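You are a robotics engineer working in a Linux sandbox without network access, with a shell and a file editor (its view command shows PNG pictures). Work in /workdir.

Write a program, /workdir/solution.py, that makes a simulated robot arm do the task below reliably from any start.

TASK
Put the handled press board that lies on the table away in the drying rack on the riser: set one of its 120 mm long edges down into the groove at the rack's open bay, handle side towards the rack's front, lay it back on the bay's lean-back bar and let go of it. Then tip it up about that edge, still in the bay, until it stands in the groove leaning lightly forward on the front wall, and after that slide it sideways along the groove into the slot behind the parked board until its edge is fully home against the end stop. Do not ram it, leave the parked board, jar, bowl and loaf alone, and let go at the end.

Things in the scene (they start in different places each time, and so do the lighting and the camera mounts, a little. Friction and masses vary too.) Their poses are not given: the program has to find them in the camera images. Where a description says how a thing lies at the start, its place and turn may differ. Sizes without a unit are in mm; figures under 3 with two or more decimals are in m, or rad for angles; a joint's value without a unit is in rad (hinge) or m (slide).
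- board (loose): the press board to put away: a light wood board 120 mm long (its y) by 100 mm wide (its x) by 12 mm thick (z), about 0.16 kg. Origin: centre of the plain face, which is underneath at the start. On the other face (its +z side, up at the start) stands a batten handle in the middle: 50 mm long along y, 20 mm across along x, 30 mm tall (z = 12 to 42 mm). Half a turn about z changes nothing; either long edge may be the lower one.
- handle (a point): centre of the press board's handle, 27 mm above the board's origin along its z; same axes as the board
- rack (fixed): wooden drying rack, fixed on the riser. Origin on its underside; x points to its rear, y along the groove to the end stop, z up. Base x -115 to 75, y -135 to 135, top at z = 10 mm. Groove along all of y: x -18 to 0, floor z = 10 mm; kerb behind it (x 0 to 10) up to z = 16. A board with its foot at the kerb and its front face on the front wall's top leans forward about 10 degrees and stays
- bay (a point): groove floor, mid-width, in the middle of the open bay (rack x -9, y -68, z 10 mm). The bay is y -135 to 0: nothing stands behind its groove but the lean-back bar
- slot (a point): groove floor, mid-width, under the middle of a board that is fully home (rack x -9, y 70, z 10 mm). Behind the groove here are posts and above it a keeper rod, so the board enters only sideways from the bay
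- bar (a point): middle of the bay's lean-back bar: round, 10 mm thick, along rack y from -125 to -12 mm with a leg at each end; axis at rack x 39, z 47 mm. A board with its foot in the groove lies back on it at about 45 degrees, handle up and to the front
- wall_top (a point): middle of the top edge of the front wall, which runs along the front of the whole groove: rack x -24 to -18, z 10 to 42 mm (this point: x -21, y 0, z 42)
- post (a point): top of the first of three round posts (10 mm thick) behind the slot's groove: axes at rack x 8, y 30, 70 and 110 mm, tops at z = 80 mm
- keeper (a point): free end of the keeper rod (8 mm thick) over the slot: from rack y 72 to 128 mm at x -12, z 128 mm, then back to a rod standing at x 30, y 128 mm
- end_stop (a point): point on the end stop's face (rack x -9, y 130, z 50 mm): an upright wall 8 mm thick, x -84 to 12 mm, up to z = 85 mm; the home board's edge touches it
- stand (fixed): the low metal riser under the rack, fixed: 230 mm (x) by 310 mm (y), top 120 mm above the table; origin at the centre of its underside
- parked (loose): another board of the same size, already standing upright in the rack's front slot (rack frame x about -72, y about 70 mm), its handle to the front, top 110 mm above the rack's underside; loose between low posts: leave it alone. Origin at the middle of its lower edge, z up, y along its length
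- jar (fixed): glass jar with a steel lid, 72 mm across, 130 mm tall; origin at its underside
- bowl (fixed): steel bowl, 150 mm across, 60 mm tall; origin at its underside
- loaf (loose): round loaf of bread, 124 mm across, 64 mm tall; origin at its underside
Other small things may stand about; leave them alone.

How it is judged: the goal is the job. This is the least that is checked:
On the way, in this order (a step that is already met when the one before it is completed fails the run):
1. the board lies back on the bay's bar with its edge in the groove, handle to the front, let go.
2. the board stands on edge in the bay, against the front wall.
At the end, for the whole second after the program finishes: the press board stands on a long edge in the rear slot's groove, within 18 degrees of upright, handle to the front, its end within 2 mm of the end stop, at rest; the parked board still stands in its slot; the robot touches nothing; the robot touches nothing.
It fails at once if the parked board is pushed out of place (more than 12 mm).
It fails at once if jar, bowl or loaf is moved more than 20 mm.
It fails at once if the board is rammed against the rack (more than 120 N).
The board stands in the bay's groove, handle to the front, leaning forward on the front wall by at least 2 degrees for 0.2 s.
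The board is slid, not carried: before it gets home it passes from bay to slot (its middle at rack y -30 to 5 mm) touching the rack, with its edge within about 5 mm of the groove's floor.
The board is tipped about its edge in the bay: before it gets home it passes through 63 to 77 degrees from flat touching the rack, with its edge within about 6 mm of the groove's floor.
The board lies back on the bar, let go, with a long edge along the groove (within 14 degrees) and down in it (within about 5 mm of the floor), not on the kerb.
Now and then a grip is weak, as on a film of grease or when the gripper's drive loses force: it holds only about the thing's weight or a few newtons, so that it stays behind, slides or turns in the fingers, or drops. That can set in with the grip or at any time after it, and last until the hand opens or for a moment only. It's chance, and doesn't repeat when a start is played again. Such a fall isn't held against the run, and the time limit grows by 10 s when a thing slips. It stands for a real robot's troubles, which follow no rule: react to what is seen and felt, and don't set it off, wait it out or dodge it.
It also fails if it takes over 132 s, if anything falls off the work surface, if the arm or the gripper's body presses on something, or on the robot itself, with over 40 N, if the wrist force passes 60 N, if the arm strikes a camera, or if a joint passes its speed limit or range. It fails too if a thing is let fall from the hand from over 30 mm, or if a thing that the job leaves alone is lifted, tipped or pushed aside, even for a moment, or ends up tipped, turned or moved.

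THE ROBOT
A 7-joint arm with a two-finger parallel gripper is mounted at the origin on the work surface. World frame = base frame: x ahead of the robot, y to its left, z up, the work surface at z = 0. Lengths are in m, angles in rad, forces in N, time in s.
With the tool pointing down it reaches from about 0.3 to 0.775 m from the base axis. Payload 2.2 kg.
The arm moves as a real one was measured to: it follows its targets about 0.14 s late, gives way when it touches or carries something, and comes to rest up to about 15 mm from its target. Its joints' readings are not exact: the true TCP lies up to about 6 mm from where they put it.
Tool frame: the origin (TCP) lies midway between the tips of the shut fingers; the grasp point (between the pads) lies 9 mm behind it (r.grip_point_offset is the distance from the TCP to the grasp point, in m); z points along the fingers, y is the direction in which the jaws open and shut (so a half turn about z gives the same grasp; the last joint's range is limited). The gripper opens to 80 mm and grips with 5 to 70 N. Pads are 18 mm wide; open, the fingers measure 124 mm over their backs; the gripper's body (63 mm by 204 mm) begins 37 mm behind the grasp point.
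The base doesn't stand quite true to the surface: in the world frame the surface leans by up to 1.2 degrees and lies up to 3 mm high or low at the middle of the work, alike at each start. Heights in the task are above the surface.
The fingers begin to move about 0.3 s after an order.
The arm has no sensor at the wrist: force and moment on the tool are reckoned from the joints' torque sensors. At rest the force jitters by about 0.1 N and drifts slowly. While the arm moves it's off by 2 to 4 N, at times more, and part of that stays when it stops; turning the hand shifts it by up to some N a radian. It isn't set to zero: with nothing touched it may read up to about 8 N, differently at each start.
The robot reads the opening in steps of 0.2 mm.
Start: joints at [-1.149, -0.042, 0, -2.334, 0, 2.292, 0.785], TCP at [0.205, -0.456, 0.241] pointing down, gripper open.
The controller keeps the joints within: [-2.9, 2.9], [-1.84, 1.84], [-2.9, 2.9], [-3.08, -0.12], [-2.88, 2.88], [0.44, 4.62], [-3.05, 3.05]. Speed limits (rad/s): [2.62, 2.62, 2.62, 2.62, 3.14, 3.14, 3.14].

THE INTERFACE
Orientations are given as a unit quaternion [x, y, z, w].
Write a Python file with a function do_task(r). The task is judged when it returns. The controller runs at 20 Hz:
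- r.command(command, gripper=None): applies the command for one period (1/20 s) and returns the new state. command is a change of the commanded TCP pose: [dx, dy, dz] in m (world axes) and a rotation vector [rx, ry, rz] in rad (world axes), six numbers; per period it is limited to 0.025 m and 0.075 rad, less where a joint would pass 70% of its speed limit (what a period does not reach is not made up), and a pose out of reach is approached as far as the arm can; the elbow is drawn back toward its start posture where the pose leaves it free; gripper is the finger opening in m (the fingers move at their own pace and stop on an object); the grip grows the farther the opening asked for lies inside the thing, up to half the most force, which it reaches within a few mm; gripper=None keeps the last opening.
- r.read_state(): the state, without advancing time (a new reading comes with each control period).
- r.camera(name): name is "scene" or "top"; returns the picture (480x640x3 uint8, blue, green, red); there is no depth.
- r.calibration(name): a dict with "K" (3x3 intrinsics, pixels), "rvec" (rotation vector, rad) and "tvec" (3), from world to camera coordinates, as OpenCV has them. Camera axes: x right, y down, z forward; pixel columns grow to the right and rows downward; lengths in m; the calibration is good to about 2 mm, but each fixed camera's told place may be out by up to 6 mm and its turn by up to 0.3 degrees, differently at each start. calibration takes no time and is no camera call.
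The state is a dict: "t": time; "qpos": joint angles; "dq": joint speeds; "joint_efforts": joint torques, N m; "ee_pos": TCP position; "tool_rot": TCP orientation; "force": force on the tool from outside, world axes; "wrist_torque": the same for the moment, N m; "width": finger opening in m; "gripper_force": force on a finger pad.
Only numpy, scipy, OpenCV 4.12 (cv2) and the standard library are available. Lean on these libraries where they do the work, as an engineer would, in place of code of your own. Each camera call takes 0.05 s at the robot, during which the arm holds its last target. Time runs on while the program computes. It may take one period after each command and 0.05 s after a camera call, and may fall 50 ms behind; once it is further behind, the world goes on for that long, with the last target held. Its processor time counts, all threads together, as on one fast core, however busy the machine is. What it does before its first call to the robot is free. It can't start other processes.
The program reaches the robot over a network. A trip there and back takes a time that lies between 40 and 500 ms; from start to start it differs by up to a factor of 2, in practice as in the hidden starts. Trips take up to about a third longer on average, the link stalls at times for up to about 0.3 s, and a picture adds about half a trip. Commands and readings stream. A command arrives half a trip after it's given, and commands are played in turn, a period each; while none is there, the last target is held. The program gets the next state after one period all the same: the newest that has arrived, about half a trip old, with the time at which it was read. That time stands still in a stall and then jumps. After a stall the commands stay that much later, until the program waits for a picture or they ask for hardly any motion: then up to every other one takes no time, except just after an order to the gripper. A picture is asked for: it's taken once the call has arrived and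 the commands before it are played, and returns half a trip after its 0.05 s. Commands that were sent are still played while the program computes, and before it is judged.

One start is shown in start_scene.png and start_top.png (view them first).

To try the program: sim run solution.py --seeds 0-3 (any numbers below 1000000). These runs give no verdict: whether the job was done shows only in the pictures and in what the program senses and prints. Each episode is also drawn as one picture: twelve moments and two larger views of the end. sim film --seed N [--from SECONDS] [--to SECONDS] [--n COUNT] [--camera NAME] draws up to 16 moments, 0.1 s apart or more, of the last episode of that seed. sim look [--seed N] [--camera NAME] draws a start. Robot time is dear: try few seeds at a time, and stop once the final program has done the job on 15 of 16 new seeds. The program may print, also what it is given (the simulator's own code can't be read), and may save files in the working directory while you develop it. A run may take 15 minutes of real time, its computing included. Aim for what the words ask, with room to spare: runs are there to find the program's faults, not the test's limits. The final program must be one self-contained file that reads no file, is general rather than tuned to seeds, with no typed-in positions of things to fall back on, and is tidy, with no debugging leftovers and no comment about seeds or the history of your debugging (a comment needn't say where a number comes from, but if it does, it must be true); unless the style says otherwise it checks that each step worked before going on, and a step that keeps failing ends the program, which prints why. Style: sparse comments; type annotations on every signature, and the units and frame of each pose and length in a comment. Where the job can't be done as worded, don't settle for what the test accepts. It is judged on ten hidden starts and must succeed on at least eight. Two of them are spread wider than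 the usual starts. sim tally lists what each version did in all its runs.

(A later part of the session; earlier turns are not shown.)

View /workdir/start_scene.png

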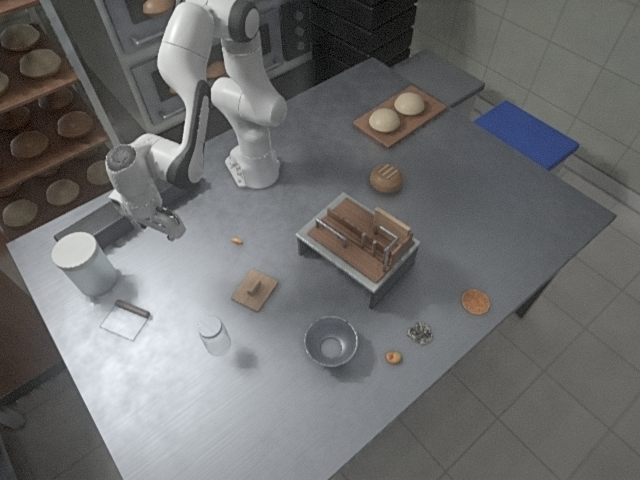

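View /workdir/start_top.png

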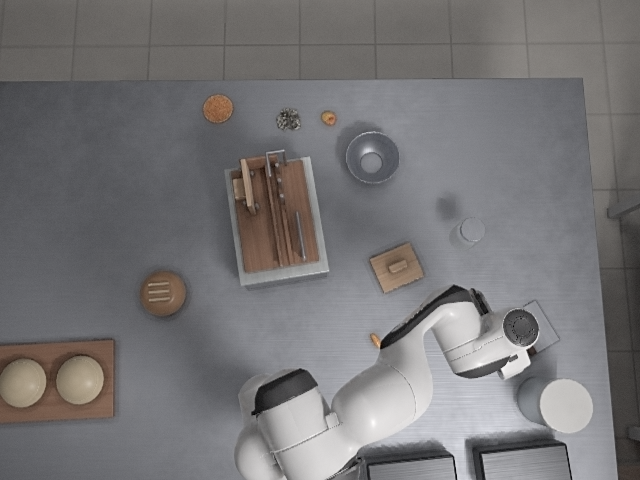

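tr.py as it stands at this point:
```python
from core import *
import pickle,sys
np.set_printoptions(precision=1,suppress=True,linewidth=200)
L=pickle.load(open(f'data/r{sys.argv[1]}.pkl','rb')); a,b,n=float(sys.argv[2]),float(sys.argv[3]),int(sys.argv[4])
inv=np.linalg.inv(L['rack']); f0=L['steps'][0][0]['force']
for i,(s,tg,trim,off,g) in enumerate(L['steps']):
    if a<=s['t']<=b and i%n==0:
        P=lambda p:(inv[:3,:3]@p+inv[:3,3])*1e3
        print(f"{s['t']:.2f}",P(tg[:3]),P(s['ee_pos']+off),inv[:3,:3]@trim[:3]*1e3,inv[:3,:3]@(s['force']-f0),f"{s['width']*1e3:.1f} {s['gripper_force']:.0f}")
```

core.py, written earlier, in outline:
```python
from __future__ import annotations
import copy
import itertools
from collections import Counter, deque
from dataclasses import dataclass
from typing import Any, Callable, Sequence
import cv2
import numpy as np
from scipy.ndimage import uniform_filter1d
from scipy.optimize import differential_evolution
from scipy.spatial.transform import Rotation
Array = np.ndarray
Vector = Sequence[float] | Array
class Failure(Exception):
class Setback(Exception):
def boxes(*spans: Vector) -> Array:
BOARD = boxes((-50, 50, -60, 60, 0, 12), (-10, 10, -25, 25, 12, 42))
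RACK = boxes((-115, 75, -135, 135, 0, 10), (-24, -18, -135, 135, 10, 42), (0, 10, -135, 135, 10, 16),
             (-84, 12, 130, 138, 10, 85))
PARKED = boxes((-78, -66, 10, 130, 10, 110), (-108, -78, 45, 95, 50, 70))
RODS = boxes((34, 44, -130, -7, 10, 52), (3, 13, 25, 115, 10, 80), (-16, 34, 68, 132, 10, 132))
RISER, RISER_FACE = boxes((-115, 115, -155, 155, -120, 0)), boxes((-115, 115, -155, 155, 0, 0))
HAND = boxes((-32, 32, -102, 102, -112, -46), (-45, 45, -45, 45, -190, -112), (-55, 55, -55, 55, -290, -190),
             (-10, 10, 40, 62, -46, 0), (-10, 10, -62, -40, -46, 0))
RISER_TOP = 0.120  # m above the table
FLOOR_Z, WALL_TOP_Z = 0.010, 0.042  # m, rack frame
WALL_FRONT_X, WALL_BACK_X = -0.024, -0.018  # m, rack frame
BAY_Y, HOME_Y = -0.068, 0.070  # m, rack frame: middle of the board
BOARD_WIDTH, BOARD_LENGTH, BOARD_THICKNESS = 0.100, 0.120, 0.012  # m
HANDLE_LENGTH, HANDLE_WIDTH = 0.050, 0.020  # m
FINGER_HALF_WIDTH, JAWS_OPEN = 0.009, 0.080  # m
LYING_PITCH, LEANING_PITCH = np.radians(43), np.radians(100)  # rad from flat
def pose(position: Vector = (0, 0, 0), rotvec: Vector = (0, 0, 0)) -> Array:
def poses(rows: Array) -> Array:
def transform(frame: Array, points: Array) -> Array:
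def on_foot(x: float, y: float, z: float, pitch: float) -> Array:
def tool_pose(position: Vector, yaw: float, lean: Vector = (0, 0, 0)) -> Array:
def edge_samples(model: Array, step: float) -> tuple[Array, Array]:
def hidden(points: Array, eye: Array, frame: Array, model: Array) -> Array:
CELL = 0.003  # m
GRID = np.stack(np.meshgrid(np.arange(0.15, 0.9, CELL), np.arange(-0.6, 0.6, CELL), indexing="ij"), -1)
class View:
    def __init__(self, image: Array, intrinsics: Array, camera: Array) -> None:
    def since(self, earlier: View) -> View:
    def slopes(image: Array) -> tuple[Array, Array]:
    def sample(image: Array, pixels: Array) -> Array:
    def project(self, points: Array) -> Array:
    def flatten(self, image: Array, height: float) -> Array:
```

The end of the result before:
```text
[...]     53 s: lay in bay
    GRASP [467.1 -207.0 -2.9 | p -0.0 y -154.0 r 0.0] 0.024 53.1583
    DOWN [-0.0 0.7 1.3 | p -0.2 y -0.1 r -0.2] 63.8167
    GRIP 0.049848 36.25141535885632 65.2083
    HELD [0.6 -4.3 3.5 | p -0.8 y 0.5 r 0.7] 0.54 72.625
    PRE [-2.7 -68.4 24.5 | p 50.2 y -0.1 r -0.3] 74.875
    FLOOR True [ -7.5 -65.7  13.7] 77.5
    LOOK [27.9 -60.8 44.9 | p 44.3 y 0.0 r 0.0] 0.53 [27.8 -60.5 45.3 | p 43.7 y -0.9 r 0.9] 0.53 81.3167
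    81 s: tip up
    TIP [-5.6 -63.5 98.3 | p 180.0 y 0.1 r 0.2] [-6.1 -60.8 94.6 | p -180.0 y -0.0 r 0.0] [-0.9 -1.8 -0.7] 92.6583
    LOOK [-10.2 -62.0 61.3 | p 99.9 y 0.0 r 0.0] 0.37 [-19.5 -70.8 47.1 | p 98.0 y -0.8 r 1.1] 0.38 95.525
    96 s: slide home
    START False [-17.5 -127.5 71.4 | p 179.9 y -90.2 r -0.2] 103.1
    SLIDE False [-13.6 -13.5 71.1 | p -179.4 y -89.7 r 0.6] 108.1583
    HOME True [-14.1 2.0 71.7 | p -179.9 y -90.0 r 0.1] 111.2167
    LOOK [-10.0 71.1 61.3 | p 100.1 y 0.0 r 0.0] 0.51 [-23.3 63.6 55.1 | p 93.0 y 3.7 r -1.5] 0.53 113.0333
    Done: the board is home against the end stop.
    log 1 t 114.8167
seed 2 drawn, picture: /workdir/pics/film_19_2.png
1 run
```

View /workdir/pics/film_19_2.png

```bash
cd /workdir; python3 tr.py 1 101 113 6; python3 tr.py 1 73 80 5;  cat > im.py <<'E'
from core import *
import pickle,sys
ims=[]
for a in sys.argv[1:]:
    k,idx=a.split(':'); L=pickle.load(open(f'data/r{k}.pkl','rb'))
    for i in map(int,idx.split(',')):
        for n,im,s,off,b in L['images'][2*i:2*i+2 or None]:
            c=L['cal'][n]; v=View(im,c['K'],np.linalg.inv(pose(c['tvec'],c['rvec']))); u=v.project(transform(L['rack'],np.array([[0,-.01,.05]]))[0]).astype(int)-75
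            ims.append(cv2.resize(im[u[1]:u[1]+150,u[0]:u[0]+150],None,fx=3,fy=3,interpolation=cv2.INTER_CUBIC))
while len(ims)%4: ims.append(ims[0]*0)
cv2.imwrite('pics/a.png',np.vstack([np.hstack(ims[i:i+4]) for i in range(0,len(ims),4)]))
E
python3 im.py 1:-4,-3,-2,-1
```

View /workdir/pics/a.png

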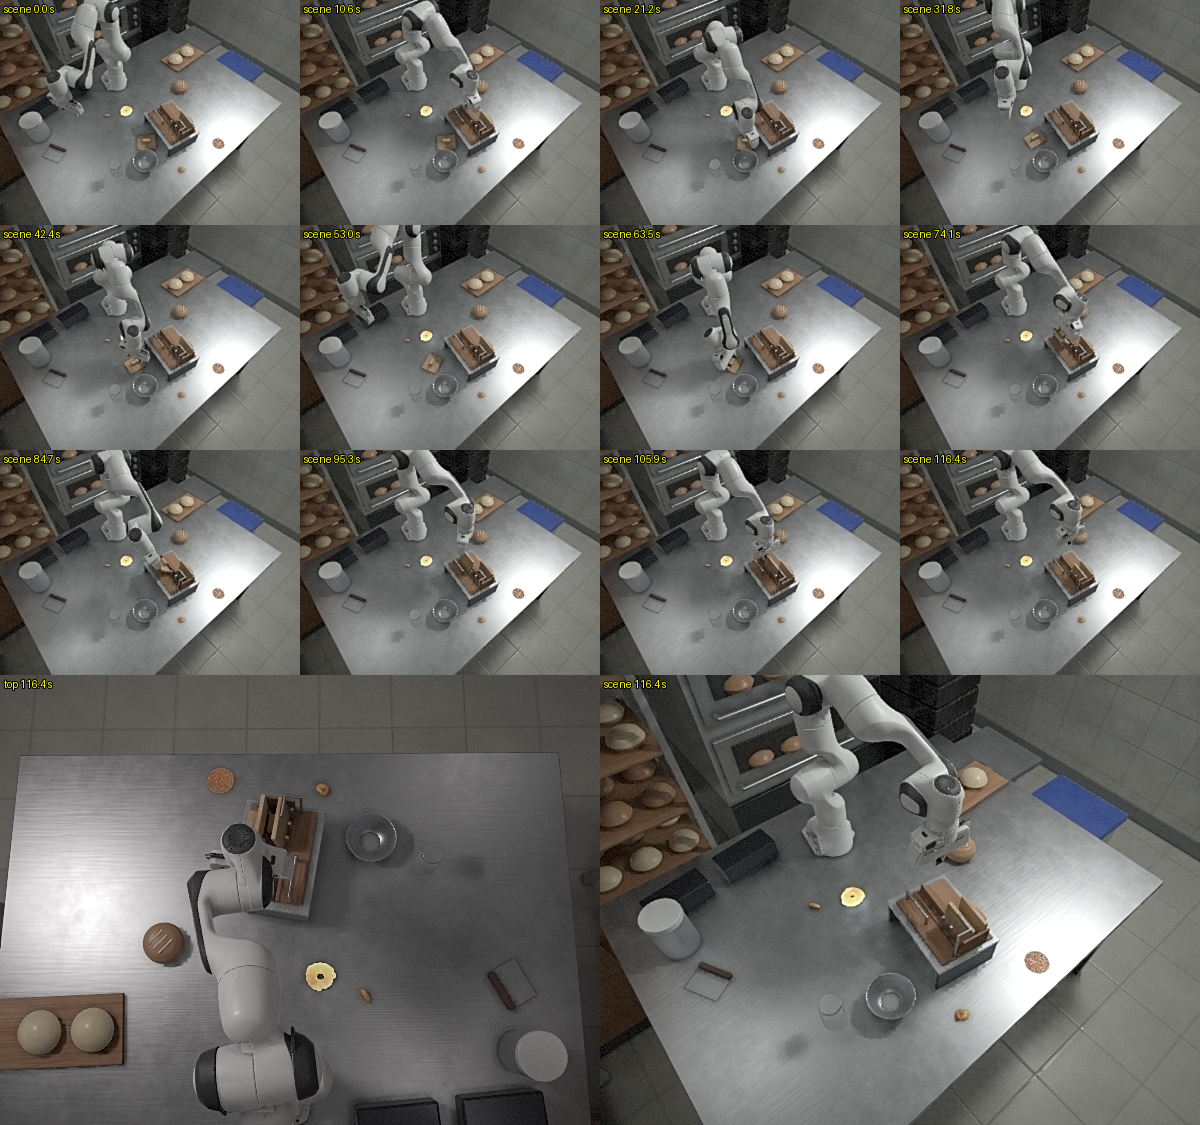

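```text
101.22 [ -16.2 -144.    72.1] [ -15.5 -153.3   73.1] [-2.9  4.  -0.6] [-0.  -1.9  0.2] 4.0 0
101.57 [ -16.2 -138.    72.1] [ -15.9 -151.5   72.1] [-3.   4.  -0.8] [ 0.1 -1.2 -0.6] 4.0 0
101.87 [ -16.2 -132.    72.1] [ -16.2 -147.1   72.2] [-3.1  4.  -0.8] [ 0.1 -1.4  0.2] 4.0 0
102.16 [ -16.2 -126.    72.1] [ -16.5 -141.4   71.7] [-3.1  4.  -0.8] [-0.2 -1.5 -0.3] 4.0 0
102.44 [ -16.2 -125.    72.1] [ -16.8 -135.8   71.7] [-3.   4.  -0.7] [-1.2 -1.  -0.6] 4.0 0
102.69 [ -16.2 -125.    72.1] [ -17.  -130.6   71.6] [-2.8  4.  -0.5] [ 0.8 -1.1  0.7] 4.0 0
103.01 [ -16.2 -125.    72.1] [ -17.5 -127.5   71.4] [-2.5  4.  -0.4] [ 1.5 -3.3  0.9] 4.0 1
103.31 [ -13.9 -125.    72.1] [ -17.5 -127.5   71.4] [-2.1  4.5 -0.2] [ 1.3 -3.5  0.7] 4.0 1
103.66 [ -13.5 -117.5   72.1] [ -17.5 -127.5   71.4] [-1.8  4.6  0. ] [ 1.2 -3.5  0.8] 4.0 1
103.96 [ -13.5 -108.5   72.1] [ -16.6 -127.2   71.5] [-1.5  4.6  0.2] [ 0.3 -3.1  0.3] 4.0 1
104.25 [-13.5 -99.5  72.1] [ -14.7 -122.8   71.8] [-1.4  4.6  0.3] [-0.8 -1.6  0.7] 4.0 1
104.55 [-13.5 -90.5  72.1] [ -15.  -113.7   71.9] [-1.   4.6  0.4] [-2.6 -2.3 -0.4] 4.0 1
104.85 [-13.5 -81.5  72.1] [ -15.3 -104.8   72. ] [-0.6  4.6  0.4] [-0.6 -2.1 -0.1] 4.0 1
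105.16 [-13.5 -72.5  72.1] [-15.3 -95.9  72.2] [-0.1  4.6  0.4] [-0.4 -2.9  0.3] 4.0 1
105.45 [-13.5 -63.5  72.1] [-15.1 -88.4  72.4] [0.4 4.6 0.4] [-0.8 -2.6  1.2] 4.0 1
105.75 [-13.5 -54.5  72.1] [-14.8 -79.5  72.5] [0.8 4.6 0.3] [ 0.3 -2.4  1.1] 4.0 1
106.06 [-13.5 -45.5  72.1] [-14.5 -70.3  72.7] [1.1 4.6 0.2] [-1.7 -2.8  1.3] 4.0 1
106.36 [-13.5 -36.5  72.1] [-14.2 -61.4  72.8] [ 1.4  4.6 -0. ] [-1.2 -3.7  0.6] 4.0 1
106.61 [-13.5 -27.5  72.1] [-14.1 -54.   72.9] [ 1.5  4.6 -0.2] [-0.  -3.7  1.6] 4.0 1
106.95 [-13.5 -18.5  72.1] [-13.9 -43.8  73. ] [ 1.7  4.6 -0.4] [-2.2 -3.2  1.6] 4.0 1
107.27 [-13.5 -11.   72.1] [-13.8 -34.4  73.1] [ 1.7  4.6 -0.7] [-1.6 -4.3  2.1] 4.0 1
107.57 [-13.5 -11.   72.1] [-13.7 -25.5  72.8] [ 1.8  4.6 -1. ] [-2.3 -3.2  0.2] 4.0 1
107.85 [-13.5 -11.   72.1] [-13.6 -17.   72.5] [ 1.8  4.6 -1.1] [-1.6 -3.2  1.4] 4.0 1
108.16 [-13.5 -11.   72.1] [-13.6 -13.5  71.1] [ 1.9  4.6 -1.1] [-1.3 -4.3  2.1] 4.0 1
108.47 [-13.5  -7.4  72.1] [-13.5 -13.5  71.1] [ 1.9  4.6 -0.8] [-1.2 -4.   2. ] 4.0 1
108.77 [-13.5  -3.8  72.1] [-13.5 -13.5  71.1] [ 1.9  4.6 -0.6] [-1.1 -4.   2.2] 4.0 1
109.05 [-13.5  -0.2  72.1] [-13.4 -12.   71.2] [ 1.9  4.6 -0.3] [-1.6 -2.7  1.3] 4.0 1
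109.37 [-13.5   3.4  72.1] [-13.7  -8.1  71.3] [ 1.9  4.6 -0.1] [-1.5 -2.9 -0.1] 4.0 1
109.67 [-13.5   7.   72.1] [-13.9  -4.5  71.4] [2.  4.6 0.1] [-0.3 -3.1  0.4] 4.0 1
109.97 [-13.5  10.6  72.1] [-14.2  -0.9  71.5] [2.1 4.6 0.3] [-1.2 -3.1  0.9] 4.0 1
110.23 [-13.5  14.2  72.1] [-14.1   1.7  71.4] [2.3 4.6 0.5] [-1.8 -6.2  0.4] 4.0 2
110.53 [-13.5  17.8  72.1] [-14.1   1.8  71.6] [2.4 4.6 0.6] [-0.7 -7.6  0.3] 4.0 2
110.82 [-13.5  21.4  72.1] [-14.1   1.9  71.6] [2.6 4.6 0.8] [-0.5 -9.1  0.2] 4.0 3
111.17 [-13.5  25.   72.1] [-14.1   2.   71.7] [2.8 4.6 0.9] [ -0.9 -10.9   1. ] 4.0 5
111.39 [-13.5  -4.   72.1] [-14.1   2.   71.7] [2.9 4.6 1. ] [ -0.6 -12.6   1.4] 4.0 5
111.72 [-13.5 -20.6  72.1] [-14.1   2.1  71.8] [3.1 4.6 1.1] [ -0.8 -14.7   2.1] 4.0 7
112.07 [-13.5 -23.   77.1] [-14.2   1.7  71.2] [3.3 4.6 1.2] [ 0.1 -5.6  2.3] 4.0 2
112.35 [-15.  -26.7 127.7] [-13.9  -2.1  65.1] [3.5 3.9 1.9] [-1.4  1.1  0.3] 4.0 0
112.63 [-33.3 -70.1 164.7] [-12.5 -10.4  65.2] [3.4 1.1 4. ] [-0.8  0.3 -1.5] 4.0 0
112.92 [ -49.3 -108.4  165. ] [-12.1 -11.7  87.2] [ 3.3 -0.   4.6] [-1.6 -0.9 -2.3] 4.0 0
73.07 [ 14.2 -71.2  91.6] [ 14.4 -72.1  99.9] [0.5 5.6 4.9] [-1.  -2.5 -0.8] 49.8 36
73.32 [ 14.7 -70.3  84.3] [ 14.5 -72.1  99.8] [0.4 5.5 5. ] [-1.1 -2.8 -0.8] 49.8 36
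73.58 [ 15.2 -69.3  76.9] [ 15.2 -72.6  95.4] [0.1 5.5 5. ] [-0.9 -3.2 -0.2] 49.8 36
73.83 [ 15.7 -68.4  69.5] [ 15.8 -72.6  88.3] [-0.2  5.8  5.1] [-1.1 -2.5 -0.6] 49.8 36
74.05 [ 15.9 -68.   66.6] [ 16.1 -71.6  81.9] [-0.5  6.3  5. ] [-1.9 -2.   1.3] 49.8 36
74.32 [ 15.9 -68.   66.6] [ 16.2 -70.3  74.6] [-0.7  6.6  4.9] [-2.6 -2.5  0.3] 49.8 36
74.58 [ 15.9 -68.   66.6] [ 16.3 -69.   68.2] [-0.9  6.8  4.9] [-0.7 -2.8 -0.2] 49.8 36
74.80 [ 15.9 -68.   66.6] [ 16.1 -68.4  67.1] [-1.   7.   4.9] [-1.5 -2.9 -0.8] 49.8 36
75.07 [ 15.2 -68.   64.7] [ 15.8 -67.7  67.3] [-0.9  7.   4.8] [-1.  -3.1 -0.9] 49.8 36
75.33 [ 14.3 -68.   62.4] [ 15.8 -67.1  67.5] [-0.9  6.9  4.8] [-1.2 -3.4 -1.1] 49.8 36
75.57 [ 13.4 -68.   60. ] [ 15.5 -66.6  67.5] [-0.8  6.7  4.8] [-0.7 -4.1 -1. ] 49.8 36
75.80 [ 12.6 -68.   57.7] [ 14.7 -66.2  66. ] [-0.6  6.3  4.7] [ 0.1 -3.7 -0.4] 49.8 36
76.08 [ 11.7 -68.   55.3] [ 13.8 -66.   63.1] [-0.4  5.9  4.6] [ 1.1 -3.2  0. ] 49.8 36
76.32 [ 10.8 -68.   53. ] [ 13.  -65.9  60.9] [-0.2  5.4  4.6] [-0.  -2.7 -0.1] 49.8 36
76.57 [  9.9 -68.   50.7] [ 12.3 -65.9  58.7] [-0.1  5.   4.5] [-0.5 -2.4 -1.1] 49.8 36
76.81 [  9.  -68.   48.3] [ 11.6 -65.8  56.6] [0.  4.5 4.5] [-0.2 -3.3  0.6] 49.8 36
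77.06 [  8.2 -68.   46. ] [ 11.5 -65.9  56.5] [0.1 4.  4.4] [-0.3 -3.3  0.5] 49.8 36
77.29 [  7.3 -68.   43.6] [ 11.3 -65.9  56.4] [0.3 3.5 4.4] [ 0.3 -3.8  1.7] 49.8 36
77.55 [ 11.9 -68.   56. ] [ 11.2 -66.   56.3] [0.4 3.1 4.3] [ 0.5 -3.9  2.9] 49.8 36
77.82 [ 12.9 -67.5  55.5] [ 11.  -66.   56.2] [0.6 2.6 4.3] [ 0.6 -4.3  4.7] 49.8 36
78.08 [ 14.1 -66.9  54.8] [ 11.  -66.   56.2] [0.8 2.2 4.2] [ 0.8 -4.8  5. ] 49.8 36
78.31 [ 15.3 -66.3  54.2] [ 11.4 -65.5  56.3] [1.  1.7 4.2] [-0.  -3.1 -0.5] 49.8 36
78.58 [ 16.4 -65.8  53.6] [ 13.3 -62.5  55.8] [1.  0.9 4.1] [-0.6 -2.4 -1.6] 49.8 36
78.79 [ 16.4 -65.7  53.6] [ 13.7 -61.2  55.3] [1.  0.6 4.1] [-0.8 -4.3  1.1] 49.8 36
79.05 [ 16.4 -65.7  53.6] [ 14.8 -60.1  54.8] [1.  0.6 4.1] [-0.9 -4.5  2.3] 49.8 36
79.32 [ 16.4 -65.7  53.6] [ 15.9 -60.   54.5] [1.  0.6 4.1] [-1.9 -4.2  1.8] 49.8 36
79.55 [ 16.4 -65.7  53.6] [ 15.8 -60.1  54.4] [1.  0.6 4.1] [-1.7 -4.1  1.8] 49.8 36
79.78 [ 16.4 -65.7  53.6] [ 15.6 -60.   54.2] [1.  0.6 4.1] [-1.7 -2.4 -0.1] 55.3 0
```

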